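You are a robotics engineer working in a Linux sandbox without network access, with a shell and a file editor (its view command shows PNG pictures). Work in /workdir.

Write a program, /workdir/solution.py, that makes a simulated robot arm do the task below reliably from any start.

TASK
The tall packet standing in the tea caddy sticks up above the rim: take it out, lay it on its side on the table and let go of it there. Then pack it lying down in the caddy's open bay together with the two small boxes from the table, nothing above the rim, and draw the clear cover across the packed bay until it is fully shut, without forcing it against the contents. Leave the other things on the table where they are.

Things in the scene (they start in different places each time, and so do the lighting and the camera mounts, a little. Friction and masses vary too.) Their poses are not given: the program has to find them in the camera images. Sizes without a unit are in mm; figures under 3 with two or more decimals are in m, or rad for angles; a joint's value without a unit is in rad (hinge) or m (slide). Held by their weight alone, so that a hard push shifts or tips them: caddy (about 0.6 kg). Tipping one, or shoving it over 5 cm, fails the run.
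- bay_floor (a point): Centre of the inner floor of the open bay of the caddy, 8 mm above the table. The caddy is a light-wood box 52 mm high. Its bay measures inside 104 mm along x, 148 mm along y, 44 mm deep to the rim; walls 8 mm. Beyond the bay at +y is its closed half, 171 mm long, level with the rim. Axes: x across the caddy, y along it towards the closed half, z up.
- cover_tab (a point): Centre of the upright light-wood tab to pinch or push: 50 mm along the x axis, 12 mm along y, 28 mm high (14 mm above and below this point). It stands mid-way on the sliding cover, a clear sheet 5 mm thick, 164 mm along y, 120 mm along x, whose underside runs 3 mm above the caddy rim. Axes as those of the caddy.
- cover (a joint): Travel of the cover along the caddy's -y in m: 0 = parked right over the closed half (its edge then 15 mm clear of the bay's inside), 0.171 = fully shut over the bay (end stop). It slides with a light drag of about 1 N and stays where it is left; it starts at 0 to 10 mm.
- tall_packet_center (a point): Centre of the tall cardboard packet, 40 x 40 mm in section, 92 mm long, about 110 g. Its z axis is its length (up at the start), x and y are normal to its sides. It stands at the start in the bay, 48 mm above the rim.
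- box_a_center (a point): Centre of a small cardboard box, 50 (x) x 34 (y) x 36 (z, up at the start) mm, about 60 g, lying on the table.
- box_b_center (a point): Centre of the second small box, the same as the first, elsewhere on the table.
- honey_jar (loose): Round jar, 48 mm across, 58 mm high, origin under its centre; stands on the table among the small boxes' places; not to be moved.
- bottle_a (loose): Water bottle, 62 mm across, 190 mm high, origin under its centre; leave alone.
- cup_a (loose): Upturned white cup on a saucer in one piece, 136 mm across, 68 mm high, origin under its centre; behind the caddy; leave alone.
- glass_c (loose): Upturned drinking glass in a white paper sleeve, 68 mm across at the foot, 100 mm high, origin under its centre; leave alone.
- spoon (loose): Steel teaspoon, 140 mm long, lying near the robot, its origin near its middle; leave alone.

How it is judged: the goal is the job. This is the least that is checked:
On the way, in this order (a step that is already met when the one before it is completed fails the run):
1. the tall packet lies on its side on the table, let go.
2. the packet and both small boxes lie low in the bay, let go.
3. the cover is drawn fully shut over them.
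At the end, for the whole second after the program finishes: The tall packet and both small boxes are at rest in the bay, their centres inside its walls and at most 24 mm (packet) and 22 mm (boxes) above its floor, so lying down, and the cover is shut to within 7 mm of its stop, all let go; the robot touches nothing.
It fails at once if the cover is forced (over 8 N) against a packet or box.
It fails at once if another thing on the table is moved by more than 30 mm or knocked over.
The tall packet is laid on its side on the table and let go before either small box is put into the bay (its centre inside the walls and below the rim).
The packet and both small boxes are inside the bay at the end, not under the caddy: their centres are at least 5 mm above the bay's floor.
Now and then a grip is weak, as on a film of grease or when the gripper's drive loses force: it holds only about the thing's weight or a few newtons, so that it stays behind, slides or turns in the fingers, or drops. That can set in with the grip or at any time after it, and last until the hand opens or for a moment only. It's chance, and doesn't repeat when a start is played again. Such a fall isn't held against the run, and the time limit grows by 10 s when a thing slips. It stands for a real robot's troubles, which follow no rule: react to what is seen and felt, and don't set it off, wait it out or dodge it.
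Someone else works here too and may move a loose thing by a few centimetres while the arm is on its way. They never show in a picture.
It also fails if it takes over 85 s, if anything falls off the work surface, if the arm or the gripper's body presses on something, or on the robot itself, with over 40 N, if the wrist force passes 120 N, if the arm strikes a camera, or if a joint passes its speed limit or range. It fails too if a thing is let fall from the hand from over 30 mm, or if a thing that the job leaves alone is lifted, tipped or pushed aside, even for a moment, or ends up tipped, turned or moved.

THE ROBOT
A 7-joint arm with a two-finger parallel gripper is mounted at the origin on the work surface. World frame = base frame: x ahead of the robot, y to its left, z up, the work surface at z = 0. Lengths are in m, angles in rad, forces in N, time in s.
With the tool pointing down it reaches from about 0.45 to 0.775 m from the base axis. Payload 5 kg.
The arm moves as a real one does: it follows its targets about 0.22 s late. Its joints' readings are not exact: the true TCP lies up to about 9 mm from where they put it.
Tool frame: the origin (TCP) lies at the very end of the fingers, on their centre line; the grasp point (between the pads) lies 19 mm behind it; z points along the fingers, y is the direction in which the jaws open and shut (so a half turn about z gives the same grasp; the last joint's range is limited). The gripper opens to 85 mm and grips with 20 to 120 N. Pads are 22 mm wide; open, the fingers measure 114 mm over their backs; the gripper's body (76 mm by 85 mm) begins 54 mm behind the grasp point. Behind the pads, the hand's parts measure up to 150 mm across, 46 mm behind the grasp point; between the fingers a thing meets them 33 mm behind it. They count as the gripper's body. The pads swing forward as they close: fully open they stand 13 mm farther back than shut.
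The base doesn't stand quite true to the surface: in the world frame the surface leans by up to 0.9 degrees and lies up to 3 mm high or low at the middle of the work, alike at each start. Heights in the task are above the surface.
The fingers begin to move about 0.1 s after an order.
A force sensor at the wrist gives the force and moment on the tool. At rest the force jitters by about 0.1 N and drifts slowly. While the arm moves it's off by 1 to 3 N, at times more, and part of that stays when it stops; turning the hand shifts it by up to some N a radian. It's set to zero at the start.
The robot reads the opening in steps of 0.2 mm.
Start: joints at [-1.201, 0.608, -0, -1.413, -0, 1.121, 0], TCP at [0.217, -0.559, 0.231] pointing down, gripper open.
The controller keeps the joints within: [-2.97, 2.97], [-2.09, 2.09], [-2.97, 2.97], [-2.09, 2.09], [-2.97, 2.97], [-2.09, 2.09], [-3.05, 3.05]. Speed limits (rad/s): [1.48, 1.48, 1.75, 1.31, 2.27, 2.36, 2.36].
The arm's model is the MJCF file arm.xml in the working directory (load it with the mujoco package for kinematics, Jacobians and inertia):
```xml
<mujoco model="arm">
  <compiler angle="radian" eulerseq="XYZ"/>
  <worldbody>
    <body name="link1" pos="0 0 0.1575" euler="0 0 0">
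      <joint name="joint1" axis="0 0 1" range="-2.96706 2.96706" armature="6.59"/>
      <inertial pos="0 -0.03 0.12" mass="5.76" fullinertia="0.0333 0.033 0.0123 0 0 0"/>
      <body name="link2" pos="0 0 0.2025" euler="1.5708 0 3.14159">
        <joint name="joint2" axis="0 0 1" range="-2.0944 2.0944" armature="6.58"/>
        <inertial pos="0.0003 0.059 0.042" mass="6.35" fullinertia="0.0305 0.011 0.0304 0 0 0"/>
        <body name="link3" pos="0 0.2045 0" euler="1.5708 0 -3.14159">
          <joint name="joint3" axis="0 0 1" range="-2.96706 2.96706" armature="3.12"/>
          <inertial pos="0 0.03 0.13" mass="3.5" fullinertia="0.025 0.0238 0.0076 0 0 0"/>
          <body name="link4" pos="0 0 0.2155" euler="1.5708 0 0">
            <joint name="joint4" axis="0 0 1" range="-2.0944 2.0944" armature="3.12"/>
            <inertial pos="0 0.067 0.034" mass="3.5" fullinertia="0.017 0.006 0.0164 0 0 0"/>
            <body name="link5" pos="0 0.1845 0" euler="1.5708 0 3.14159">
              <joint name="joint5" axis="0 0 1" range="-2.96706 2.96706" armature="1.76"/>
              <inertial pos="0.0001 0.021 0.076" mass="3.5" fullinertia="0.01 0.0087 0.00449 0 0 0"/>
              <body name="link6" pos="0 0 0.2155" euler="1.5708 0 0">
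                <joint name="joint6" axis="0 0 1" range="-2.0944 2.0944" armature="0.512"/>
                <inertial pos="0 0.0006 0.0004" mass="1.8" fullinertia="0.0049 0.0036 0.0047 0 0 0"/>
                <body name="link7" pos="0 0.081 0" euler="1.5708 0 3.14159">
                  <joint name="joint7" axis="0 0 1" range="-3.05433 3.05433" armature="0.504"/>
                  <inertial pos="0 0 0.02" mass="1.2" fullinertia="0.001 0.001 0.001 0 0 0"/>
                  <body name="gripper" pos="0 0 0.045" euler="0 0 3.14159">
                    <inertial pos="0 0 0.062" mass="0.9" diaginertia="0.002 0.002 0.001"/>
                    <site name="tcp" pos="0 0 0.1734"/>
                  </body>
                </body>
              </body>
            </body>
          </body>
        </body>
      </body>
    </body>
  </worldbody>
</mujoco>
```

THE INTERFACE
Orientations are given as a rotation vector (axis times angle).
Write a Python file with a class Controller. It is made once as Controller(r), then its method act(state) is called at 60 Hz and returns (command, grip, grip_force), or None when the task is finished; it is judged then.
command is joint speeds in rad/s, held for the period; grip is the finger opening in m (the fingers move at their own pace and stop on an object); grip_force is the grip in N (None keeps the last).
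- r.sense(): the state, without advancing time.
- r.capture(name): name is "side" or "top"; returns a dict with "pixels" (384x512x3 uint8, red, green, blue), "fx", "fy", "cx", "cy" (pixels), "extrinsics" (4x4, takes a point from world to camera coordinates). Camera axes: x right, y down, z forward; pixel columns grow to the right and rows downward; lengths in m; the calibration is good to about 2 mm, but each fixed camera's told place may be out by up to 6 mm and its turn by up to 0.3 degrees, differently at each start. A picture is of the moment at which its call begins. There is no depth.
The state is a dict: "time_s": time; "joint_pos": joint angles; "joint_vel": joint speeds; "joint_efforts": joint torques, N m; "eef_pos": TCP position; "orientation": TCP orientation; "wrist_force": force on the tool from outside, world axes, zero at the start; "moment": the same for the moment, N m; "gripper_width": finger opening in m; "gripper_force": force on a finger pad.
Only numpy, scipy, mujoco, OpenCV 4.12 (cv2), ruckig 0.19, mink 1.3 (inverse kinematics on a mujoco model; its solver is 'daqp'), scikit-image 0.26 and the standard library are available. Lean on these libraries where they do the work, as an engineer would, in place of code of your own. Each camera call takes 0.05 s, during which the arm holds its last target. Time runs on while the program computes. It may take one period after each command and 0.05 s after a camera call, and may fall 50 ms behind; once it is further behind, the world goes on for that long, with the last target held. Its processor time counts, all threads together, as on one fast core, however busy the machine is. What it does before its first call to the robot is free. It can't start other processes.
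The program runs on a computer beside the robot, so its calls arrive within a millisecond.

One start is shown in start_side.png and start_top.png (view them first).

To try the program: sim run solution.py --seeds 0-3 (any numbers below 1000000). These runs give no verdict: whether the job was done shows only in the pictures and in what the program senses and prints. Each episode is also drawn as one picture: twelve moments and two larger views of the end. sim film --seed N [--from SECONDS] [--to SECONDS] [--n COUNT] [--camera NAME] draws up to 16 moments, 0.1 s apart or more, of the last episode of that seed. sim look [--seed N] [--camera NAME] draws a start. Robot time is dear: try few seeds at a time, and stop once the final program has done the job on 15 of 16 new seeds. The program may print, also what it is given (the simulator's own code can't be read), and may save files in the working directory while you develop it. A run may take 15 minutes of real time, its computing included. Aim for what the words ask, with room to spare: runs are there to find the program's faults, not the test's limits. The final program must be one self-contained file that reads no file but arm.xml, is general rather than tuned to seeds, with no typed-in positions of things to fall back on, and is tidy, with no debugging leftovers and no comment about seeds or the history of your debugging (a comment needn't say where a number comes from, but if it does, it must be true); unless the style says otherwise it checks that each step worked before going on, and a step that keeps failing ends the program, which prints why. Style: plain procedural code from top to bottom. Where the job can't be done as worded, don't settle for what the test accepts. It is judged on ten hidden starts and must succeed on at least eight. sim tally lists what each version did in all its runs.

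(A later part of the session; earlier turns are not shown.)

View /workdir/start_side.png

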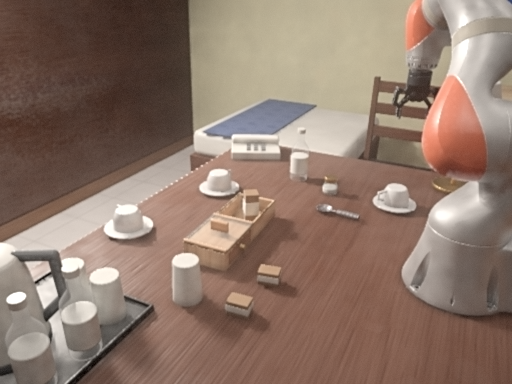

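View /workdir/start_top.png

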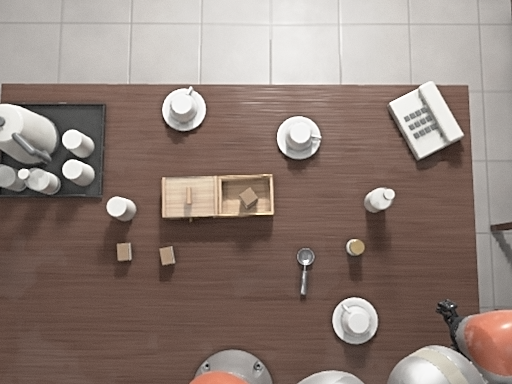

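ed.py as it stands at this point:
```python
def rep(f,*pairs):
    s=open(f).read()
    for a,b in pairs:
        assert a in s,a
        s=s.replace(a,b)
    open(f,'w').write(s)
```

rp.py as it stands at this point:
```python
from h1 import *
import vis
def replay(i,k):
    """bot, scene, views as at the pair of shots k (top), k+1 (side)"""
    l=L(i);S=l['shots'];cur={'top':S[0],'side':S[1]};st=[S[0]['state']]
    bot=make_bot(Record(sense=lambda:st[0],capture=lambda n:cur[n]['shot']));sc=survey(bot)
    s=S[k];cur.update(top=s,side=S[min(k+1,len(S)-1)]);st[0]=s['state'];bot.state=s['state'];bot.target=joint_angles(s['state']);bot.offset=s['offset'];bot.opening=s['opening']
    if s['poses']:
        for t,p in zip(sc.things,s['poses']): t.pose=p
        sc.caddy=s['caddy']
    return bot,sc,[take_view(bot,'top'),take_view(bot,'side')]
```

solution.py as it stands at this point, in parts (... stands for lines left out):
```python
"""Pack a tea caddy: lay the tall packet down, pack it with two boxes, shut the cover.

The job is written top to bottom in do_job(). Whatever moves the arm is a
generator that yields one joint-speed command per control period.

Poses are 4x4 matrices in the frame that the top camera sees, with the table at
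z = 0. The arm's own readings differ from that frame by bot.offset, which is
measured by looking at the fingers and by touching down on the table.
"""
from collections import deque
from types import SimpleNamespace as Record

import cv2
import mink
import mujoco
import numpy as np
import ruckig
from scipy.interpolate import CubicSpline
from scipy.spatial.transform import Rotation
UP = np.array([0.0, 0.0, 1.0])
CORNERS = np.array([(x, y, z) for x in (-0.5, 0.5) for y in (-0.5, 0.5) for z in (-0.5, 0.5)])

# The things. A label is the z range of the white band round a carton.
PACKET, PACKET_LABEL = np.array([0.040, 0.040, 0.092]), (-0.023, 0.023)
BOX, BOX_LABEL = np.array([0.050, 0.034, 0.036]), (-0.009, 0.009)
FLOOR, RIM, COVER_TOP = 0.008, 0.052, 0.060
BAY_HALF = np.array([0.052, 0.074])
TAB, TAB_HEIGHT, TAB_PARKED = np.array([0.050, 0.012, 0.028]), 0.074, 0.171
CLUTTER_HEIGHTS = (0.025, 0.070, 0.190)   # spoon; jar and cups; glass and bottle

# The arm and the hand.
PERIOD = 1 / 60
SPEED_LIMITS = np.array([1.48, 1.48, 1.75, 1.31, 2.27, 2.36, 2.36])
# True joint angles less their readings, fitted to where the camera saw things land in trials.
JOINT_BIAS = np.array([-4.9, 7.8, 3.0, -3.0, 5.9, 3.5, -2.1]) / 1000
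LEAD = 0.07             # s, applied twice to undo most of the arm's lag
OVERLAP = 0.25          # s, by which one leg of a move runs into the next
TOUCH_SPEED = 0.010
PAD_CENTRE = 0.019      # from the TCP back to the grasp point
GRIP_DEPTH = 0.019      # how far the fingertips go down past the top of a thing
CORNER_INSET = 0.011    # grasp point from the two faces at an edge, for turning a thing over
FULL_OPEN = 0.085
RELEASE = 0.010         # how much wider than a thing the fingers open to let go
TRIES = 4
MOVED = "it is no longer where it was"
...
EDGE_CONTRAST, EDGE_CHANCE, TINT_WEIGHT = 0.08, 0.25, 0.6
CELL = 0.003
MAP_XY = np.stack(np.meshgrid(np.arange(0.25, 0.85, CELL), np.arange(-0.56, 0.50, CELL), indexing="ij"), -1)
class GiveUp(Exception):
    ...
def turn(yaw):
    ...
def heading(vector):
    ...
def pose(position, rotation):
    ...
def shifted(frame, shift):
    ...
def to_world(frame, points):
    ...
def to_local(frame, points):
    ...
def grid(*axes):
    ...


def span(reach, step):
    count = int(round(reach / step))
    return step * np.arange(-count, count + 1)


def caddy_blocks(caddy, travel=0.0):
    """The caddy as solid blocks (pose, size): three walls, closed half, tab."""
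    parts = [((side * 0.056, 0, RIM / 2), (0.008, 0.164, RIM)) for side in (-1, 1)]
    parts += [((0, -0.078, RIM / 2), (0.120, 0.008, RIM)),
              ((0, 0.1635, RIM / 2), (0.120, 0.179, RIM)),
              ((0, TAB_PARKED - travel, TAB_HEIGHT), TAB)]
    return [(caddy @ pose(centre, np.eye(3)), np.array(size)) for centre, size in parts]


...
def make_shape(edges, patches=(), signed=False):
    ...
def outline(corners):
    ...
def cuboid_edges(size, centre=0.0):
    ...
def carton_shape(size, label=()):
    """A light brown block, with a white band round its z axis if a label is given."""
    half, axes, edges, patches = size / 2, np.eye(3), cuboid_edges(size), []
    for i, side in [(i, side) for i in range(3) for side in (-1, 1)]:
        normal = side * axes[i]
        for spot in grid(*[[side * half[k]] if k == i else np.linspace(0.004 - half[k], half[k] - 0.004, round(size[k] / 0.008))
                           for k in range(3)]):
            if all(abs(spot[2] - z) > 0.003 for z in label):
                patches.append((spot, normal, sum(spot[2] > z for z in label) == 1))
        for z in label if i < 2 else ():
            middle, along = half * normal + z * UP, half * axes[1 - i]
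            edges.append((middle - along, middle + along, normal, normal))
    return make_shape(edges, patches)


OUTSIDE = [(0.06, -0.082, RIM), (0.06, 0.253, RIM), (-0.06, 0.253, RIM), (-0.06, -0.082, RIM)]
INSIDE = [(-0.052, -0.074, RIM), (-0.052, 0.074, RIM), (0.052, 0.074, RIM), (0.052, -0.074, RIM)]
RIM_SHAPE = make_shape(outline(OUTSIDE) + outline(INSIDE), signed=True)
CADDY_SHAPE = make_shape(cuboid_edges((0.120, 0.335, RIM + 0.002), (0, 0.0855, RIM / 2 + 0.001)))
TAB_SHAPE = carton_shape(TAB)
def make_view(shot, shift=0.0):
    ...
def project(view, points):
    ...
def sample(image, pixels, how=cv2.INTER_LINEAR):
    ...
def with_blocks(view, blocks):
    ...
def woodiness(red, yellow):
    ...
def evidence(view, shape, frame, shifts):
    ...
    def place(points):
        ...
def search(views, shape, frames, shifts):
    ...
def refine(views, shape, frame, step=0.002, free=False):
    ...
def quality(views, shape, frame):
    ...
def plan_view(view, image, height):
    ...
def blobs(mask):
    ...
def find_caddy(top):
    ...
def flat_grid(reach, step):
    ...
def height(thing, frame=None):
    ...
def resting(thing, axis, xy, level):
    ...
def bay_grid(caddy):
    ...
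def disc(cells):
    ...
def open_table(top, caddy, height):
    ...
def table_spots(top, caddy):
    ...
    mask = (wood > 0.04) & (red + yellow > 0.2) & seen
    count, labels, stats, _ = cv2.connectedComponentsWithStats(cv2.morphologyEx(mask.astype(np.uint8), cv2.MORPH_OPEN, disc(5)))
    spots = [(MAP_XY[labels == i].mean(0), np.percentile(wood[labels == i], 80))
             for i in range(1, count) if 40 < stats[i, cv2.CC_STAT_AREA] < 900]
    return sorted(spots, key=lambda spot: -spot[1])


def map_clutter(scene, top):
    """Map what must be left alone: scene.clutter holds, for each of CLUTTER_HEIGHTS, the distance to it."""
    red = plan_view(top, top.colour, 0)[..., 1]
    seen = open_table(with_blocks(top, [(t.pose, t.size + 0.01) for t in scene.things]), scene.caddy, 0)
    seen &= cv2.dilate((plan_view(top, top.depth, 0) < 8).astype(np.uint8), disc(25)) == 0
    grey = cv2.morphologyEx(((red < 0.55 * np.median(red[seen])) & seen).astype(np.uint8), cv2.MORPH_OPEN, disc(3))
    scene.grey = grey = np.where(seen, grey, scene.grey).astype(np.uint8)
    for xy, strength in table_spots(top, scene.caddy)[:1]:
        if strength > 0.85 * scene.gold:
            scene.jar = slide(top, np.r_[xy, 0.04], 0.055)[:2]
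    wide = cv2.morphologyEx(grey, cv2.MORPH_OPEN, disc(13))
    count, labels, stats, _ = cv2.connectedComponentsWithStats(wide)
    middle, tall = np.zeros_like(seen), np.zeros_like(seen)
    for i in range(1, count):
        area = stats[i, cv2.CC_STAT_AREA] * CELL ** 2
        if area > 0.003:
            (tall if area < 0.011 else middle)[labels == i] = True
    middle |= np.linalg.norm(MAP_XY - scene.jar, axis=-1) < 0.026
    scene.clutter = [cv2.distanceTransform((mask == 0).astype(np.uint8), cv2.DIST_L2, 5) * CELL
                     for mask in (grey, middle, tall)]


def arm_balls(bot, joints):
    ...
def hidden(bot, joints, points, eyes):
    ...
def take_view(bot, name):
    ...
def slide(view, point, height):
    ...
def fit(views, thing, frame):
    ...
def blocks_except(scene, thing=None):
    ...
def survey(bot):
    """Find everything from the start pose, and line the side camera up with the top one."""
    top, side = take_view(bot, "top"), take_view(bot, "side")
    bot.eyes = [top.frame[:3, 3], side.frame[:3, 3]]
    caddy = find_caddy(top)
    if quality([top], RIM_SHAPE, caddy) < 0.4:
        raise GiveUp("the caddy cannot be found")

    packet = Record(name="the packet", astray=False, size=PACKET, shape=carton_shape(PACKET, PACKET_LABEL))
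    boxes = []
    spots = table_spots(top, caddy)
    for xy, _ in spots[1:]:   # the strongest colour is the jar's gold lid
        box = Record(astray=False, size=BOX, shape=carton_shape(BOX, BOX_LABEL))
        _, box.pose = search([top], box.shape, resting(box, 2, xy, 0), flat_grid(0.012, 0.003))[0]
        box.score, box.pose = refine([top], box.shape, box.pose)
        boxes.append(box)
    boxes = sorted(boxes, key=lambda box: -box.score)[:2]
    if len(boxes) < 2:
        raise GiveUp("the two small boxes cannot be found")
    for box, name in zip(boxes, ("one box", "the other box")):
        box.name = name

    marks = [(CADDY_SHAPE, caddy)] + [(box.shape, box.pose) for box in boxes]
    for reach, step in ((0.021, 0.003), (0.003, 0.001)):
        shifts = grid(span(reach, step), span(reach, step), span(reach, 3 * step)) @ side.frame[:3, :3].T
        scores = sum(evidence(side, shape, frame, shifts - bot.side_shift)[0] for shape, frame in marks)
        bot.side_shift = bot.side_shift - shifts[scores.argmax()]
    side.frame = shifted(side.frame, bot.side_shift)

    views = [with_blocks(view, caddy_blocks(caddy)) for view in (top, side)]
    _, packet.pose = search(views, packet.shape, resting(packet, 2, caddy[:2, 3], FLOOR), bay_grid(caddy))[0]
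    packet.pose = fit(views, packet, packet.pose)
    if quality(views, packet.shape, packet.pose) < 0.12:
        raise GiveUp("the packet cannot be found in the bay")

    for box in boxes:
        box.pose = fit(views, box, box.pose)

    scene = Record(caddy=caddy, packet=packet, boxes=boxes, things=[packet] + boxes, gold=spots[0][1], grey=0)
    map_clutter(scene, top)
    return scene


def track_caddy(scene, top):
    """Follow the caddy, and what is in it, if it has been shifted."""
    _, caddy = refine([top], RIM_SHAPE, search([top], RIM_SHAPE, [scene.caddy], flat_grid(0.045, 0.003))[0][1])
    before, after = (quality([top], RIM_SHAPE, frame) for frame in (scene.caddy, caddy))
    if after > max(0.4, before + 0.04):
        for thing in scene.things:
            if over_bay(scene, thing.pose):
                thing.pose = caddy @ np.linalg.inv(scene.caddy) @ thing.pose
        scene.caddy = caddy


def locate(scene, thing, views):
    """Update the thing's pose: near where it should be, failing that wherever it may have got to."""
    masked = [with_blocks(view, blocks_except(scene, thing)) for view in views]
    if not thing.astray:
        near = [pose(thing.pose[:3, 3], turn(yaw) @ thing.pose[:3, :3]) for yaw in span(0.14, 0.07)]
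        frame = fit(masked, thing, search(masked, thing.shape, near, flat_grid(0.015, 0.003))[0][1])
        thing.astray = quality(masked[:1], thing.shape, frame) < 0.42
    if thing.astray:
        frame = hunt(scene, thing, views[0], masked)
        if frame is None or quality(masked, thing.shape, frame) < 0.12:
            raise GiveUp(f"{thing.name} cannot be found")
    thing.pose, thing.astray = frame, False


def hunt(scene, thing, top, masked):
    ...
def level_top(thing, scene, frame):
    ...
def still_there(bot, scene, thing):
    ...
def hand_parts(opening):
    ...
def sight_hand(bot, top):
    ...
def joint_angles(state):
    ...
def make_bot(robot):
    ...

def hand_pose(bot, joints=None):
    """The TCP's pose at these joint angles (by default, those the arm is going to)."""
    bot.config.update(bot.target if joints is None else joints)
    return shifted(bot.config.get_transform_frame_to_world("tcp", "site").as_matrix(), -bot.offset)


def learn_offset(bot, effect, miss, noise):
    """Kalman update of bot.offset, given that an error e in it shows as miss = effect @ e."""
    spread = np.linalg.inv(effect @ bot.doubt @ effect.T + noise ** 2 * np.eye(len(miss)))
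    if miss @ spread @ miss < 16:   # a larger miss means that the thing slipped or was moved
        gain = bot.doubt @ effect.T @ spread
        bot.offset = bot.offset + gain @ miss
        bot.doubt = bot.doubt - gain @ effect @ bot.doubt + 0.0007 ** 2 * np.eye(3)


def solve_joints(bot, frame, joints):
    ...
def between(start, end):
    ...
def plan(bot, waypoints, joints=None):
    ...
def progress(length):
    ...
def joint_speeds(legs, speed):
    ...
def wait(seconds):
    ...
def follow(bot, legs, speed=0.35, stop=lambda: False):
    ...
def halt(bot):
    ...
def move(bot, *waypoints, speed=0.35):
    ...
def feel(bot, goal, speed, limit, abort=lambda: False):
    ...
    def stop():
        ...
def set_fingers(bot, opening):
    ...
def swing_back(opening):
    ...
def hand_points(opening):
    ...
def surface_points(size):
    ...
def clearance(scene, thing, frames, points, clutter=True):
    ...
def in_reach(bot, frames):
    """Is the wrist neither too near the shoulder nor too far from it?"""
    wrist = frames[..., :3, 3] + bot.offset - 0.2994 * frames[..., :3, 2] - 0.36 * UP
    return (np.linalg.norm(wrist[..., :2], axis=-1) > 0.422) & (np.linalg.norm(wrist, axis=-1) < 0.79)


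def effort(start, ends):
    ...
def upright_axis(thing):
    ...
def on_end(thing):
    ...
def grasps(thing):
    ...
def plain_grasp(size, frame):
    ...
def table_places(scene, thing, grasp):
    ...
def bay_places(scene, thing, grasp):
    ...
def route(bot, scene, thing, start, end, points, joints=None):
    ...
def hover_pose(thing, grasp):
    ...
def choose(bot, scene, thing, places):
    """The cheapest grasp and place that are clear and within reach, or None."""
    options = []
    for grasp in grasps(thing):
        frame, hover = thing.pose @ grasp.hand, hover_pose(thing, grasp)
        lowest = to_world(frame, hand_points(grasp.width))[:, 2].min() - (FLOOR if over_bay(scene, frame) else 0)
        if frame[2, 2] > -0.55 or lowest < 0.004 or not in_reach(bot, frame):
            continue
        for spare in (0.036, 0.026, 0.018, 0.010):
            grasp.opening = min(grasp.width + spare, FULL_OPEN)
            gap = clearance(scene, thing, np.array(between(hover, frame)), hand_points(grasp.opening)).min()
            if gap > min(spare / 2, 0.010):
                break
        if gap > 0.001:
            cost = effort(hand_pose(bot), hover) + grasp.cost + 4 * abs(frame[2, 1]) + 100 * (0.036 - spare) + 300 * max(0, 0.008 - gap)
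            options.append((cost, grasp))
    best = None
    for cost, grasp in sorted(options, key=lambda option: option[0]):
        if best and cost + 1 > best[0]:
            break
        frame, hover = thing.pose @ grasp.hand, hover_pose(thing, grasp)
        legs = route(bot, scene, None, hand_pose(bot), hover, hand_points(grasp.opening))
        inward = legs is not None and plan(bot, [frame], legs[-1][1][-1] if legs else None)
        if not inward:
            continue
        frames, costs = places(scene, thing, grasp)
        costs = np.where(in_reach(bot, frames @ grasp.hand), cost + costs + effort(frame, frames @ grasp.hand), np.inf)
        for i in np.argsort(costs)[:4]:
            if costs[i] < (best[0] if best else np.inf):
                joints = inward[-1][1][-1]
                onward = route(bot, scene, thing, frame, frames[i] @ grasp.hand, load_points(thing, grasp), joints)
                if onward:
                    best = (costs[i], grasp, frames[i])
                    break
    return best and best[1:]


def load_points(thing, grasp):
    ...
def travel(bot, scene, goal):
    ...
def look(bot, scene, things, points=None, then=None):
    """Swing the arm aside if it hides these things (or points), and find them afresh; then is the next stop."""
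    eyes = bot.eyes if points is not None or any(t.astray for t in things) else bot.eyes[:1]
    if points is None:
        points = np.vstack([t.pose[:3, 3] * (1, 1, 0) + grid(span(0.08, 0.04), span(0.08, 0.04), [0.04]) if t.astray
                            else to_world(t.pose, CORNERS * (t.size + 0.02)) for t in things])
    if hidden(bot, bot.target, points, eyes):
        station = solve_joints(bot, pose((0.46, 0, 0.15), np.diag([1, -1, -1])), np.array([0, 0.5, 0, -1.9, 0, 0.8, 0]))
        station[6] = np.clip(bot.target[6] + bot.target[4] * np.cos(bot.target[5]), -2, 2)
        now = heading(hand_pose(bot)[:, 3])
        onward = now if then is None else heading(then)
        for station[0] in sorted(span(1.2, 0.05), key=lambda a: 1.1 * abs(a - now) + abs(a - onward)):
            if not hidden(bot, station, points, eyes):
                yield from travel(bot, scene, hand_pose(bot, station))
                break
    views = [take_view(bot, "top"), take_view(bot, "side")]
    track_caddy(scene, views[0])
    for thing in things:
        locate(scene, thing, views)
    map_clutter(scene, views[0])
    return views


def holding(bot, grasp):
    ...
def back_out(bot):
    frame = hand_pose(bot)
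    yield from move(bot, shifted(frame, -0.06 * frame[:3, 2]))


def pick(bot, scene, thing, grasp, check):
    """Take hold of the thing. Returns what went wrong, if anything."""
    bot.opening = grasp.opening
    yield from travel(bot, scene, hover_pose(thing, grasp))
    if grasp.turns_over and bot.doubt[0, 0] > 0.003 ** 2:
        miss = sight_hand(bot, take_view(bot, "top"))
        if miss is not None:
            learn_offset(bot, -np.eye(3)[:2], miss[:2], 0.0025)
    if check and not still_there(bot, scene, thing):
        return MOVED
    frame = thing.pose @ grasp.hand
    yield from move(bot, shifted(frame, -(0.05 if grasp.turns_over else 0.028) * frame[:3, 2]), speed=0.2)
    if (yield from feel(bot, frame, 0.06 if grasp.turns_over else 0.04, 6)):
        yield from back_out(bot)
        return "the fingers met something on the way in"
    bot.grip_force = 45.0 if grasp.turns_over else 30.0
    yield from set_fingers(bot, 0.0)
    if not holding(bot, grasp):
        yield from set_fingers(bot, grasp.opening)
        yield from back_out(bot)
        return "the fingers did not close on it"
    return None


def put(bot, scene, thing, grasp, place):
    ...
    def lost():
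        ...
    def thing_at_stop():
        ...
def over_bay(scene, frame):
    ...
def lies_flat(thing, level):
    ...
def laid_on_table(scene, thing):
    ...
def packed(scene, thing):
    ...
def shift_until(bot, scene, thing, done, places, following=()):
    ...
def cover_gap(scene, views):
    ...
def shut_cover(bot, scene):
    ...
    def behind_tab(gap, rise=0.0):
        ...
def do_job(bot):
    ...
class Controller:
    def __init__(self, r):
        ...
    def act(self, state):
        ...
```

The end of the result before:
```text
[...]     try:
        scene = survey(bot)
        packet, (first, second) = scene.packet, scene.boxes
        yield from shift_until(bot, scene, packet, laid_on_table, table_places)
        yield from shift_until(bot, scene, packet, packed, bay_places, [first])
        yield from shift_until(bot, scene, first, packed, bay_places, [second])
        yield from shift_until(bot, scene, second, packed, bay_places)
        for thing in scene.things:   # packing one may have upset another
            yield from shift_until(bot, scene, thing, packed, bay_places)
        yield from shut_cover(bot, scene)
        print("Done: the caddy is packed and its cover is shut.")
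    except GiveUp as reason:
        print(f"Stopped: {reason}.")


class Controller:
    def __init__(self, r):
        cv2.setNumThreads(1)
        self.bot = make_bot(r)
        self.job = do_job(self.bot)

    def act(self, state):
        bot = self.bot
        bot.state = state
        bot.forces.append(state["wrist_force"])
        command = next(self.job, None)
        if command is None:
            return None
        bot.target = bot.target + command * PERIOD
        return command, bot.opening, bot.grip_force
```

```bash
cd /workdir; cat > build.sh <<'E'
cp solution.py vis.py; cat solution.py devtail.py > dev.py
(cat dev.py; echo "SALT=${SALT:-0};WHICH=${WHICH:-[0,1,2,3]};NDROP=${NDROP:-2}"; cat inj.py) > devi.py
E
mkdir -p old; mv p?.py p2b.py part_*.py old/; python - <<'E'
from ed import rep
f='solution.py'
rep(f,("measured by looking at the fingers and by touching down on the table.","measured by looking at the hand and by seeing where things land."),
("def caddy_blocks(caddy, travel=0.0):","def caddy_blocks(caddy):"),("TAB_PARKED - travel","TAB_PARKED"),("three walls, closed half, tab.","three walls, the closed half and the parked cover's tab."),
("0.0855","CADDY_MIDDLE"),("BAY_HALF = np","CADDY_MIDDLE = 0.0855   # along y from the centre of the bay\nBAY_HALF = np"),
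("""        for spot in grid(*[[side * half[k]] if k == i else np.linspace(0.004 - half[k], half[k] - 0.004, round(size[k] / 0.008))
                           for k in range(3)]):
""","""        values = [np.linspace(0.004 - h, h - 0.004, round(h / 0.004)) for h in half]
        values[i] = [side * half[i]]
        for spot in grid(*values):
"""),
("""    wrist = frames[..., :3, 3] + bot.offset - 0.2994 * frames[..., :3, 2] - 0.36 * UP
    return (np.linalg.norm(wrist[..., :2], axis=-1) > 0.422) & (np.linalg.norm(wrist, axis=-1) < 0.79)
""","""    wrist = np.array([frames[..., :3, 3] + bot.offset - back * frames[..., :3, 2] - 0.36 * UP for back in (0.30, 0.37)])
    return ((np.linalg.norm(wrist[..., :2], axis=-1) > 0.422) & (np.linalg.norm(wrist, axis=-1) < 0.80)).all(0)
"""),("nor too far from it?","nor too far from it, here and when backed out?"),
("""        for i in np.argsort(costs)[:4]:
""","""        order = np.argsort(costs)
        _, firsts = np.unique(frames[order, :3, :3].round(3) + 0.0, axis=0, return_index=True)
        for i in order[np.sort(firsts)[:6]]:   # the best place for each way round
"""),
("""    yield from move(bot, shifted(frame, -0.06 * frame[:3, 2]))
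""","""    legs = plan(bot, [shifted(frame, -0.06 * frame[:3, 2])]) or plan(bot, [shifted(frame, 0.04 * UP)])
    yield from follow(bot, legs)
"""),
("""        frame = fit(masked, thing, search(masked, thing.shape, near, flat_grid(0.015, 0.003))[0][1])
""","""        shifts = flat_grid(0.015 if over_bay(scene, thing.pose) else 0.039, 0.003)
        frame = fit(masked, thing, search(masked, thing.shape, near, shifts)[0][1])
"""),
("""            cost = effort(hand_pose(bot), hover) + grasp.cost + 4 * abs(frame[2, 1]) + 100 * (0.036 - spare) + 300 * max(0, 0.008 - gap)
            options.append((cost, grasp))
""","""            awkward = 4 * abs(frame[2, 1]) + 100 * (0.036 - spare) + 300 * max(0, 0.008 - gap)
            options.append((effort(hand_pose(bot), hover) + grasp.cost + awkward, grasp))
"""))
E
sh build.sh; cat > mc.py <<'E'
from rp import *
import vis,glob,os,copy,io,contextlib
from collections import Counter
part=int(sys.argv[1]);rng=np.random.default_rng(part+int(sys.argv[2]))
shots=[load(n) for n in range(24)]+[dict(top=S[0]['shot'],side=S[1]['shot'],state=S[0]['state']) for S in (pickle.load(open(f,'rb'))['shots'] for f in sorted(glob.glob('logs*/*.pkl')))]
scenes=[]
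for d in shots[part::4]:
    b=make_bot(fake(d));scenes.append((d,survey(b),b.eyes))
def feel(bot,goal,speed,limit,abort=None,smooth=False):
    if limit==2: goal=shifted(goal,.014*UP)
    yield from follow(bot,plan(bot,[goal]),speed);bot.stopped=dict(joint_pos=bot.target-JOINT_BIAS);return limit==2
vis.feel=feel;vis.holding=lambda b,g:True;vis.still_there=lambda *a:True;vis.take_view=lambda *a:None;vis.sight_hand=lambda *a:None
for n in('track_caddy','locate','map_clutter','learn_offset'): setattr(vis,n,lambda *a:None)
vis.cover_gap=lambda *a:0
_ch=vis.choose
def ch(*a):
    r=_ch(*a);log.append((a[3].__name__[0],r and round(r[0].cost),r and round(r[0].opening*1e3)));return r
vis.choose=ch
C=Counter();TT=[]
for d,sc0,eyes in scenes:
  for rep_ in range(5):
    sc=copy.deepcopy(sc0);c=Controller(fake(d));bot=c.bot;bot.eyes=eyes;bot.offset=rng.normal(size=3)*(.006,.006,.002);log=[]
    sc.packet.pose=sc.caddy@pose((rng.uniform(-.018,.018),rng.uniform(-.03,.03),.054),turn(rng.uniform(0,7)))
    for k,b in enumerate(sc.boxes):
        a=rng.uniform(0,7);b.pose=pose(b.pose[:3,3]+rng.uniform(.015,.035)*(k==rep_)*np.array([np.cos(a),np.sin(a),0]),turn(rng.uniform(0,7)))
    vis.survey=lambda b:sc;n=0;o=io.StringIO();st=dict(d['state']);lo=[]
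    with contextlib.redirect_stdout(o):
        while (r:=c.act(st)) is not None:
            n+=1;lo.append(np.r_[np.abs(bot.target-JOINT_BIAS)/[2.97,2.09,2.97,2.09,2.97,2.09,3.05],np.abs(r[0]/SPEED_LIMITS).max()])
    m=np.max(lo,0);TT.append(n/60);C[o.getvalue().strip()]+=1
    if 'Done' not in o.getvalue() or len(log)!=4 or m.max()>.999 or any(l[1] for l in log): print(o.getvalue().strip(),log,m.round(3),[b.pose[:2,3].round(3) for b in sc.things],'%.0f'%(n/60))
print(C,np.percentile(TT,[0,50,100]))
E
export OMP_NUM_THREADS=1 OPENBLAS_NUM_THREADS=1; for k in 0 1 2 3; do python mc.py $k 0 > ds$k.txt 2>&1 & done; wait; cat ds?.txt | cut -c1-330
```

```text
Counter({'Done: the caddy is packed and its cover is shut.': 60}) [60.1   62.108 65.833]
Done: the caddy is packed and its cover is shut. [('t', 0, 76), ('b', 0, 76), ('b', 0, 85), ('b', 2, 85)] [0.404 0.507 0.002 0.938 0.313 0.658 0.885 0.863] [array([ 0.627, -0.036]), array([0.638, 0.011]), array([ 0.616, -0.082])] 62
Done: the caddy is packed and its cover is shut. [('t', 0, 76), ('b', 0, 76), ('b', 2, 85), ('b', 0, 85)] [0.404 0.447 0.004 0.989 0.445 0.536 0.91  0.92 ] [array([ 0.586, -0.091]), array([ 0.591, -0.043]), array([ 0.581, -0.139])] 63
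Stopped: there is no clear way to take the packet. [('t', 0, 76), ('b', None, None), ('t', None, None)] [0.404 0.573 0.002 0.963 0.351 0.846 0.925 0.892] [array([ 0.427, -0.105]), array([0.42 , 0.313]), array([0.407, 0.149])] 13
Done: the caddy is packed and its cover is shut. [('t', 0, 76), ('b', 0, 76), ('b', 0, 85), ('b', 2, 85)] [0.404 0.496 0.005 0.963 0.357 0.631 0.883 0.89 ] [array([ 0.594, -0.103]), array([ 0.608, -0.058]), array([ 0.58 , -0.145])] 63
Counter({'Done: the caddy is packed and its cover is shut.': 59, 'Stopped: there is no clear way to take the packet.': 1}) [12.733 62.775 64.733]
Counter({'Done: the caddy is packed and its cover is shut.': 60}) [61.283 62.375 64.867]
Done: the caddy is packed and its cover is shut. [('t', 0, 76), ('b', 0, 76), ('b', 0, 85), ('b', 2, 85)] [0.404 0.493 0.007 0.967 0.328 0.633 0.884 0.888] [array([ 0.594, -0.103]), array([ 0.608, -0.058]), array([ 0.58 , -0.145])] 63
Done: the caddy is packed and its cover is shut. [('t', 0, 76), ('b', 0, 76), ('b', 0, 85), ('b', 2, 85)] [0.404 0.539 0.002 0.938 0.297 0.746 0.888 0.918] [array([ 0.611, -0.068]), array([ 0.626, -0.022]), array([ 0.598, -0.11 ])] 62
Done: the caddy is packed and its cover is shut. [('t', 0, 76), ('b', 0, 76), ('b', 2, 85), ('b', 0, 85)] [0.404 0.475 0.005 0.961 0.524 0.6   0.894 0.913] [array([ 0.592, -0.11 ]), array([ 0.593, -0.062]), array([ 0.591, -0.158])] 66
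Done: the caddy is packed and its cover is shut. [('t', 0, 76), ('b', 0, 76), ('b', 0, 85), ('b', 2, 85)] [0.404 0.518 0.003 0.925 0.447 0.676 0.875 0.919] [array([ 0.611, -0.068]), array([ 0.626, -0.022]), array([ 0.597, -0.114])] 63
Done: the caddy is packed and its cover is shut. [('t', 0, 76), ('b', 0, 76), ('b', 0, 85), ('b', 2, 85)] [0.404 0.583 0.002 0.964 0.329 0.842 0.908 0.897] [array([ 0.586, -0.091]), array([ 0.591, -0.043]), array([ 0.581, -0.139])] 62
Done: the caddy is packed and its cover is shut. [('t', 0, 76), ('b', 0, 76), ('b', 2, 85), ('b', 0, 85)] [0.404 0.523 0.002 0.981 0.353 0.749 0.92  0.875] [array([ 0.586, -0.091]), array([ 0.581, -0.139]), array([ 0.591, -0.043])] 62
Done: the caddy is packed and its cover is shut. [('t', 0, 76), ('b', 0, 76), ('b', 0, 85), ('b', 2, 60)] [0.404 0.527 0.004 0.931 0.474 0.673 0.864 0.946] [array([ 0.627, -0.115]), array([ 0.64 , -0.069]), array([ 0.613, -0.161])] 63
Counter({'Done: the caddy is packed and its cover is shut.': 55}) [61.35  62.283 66.333]
```

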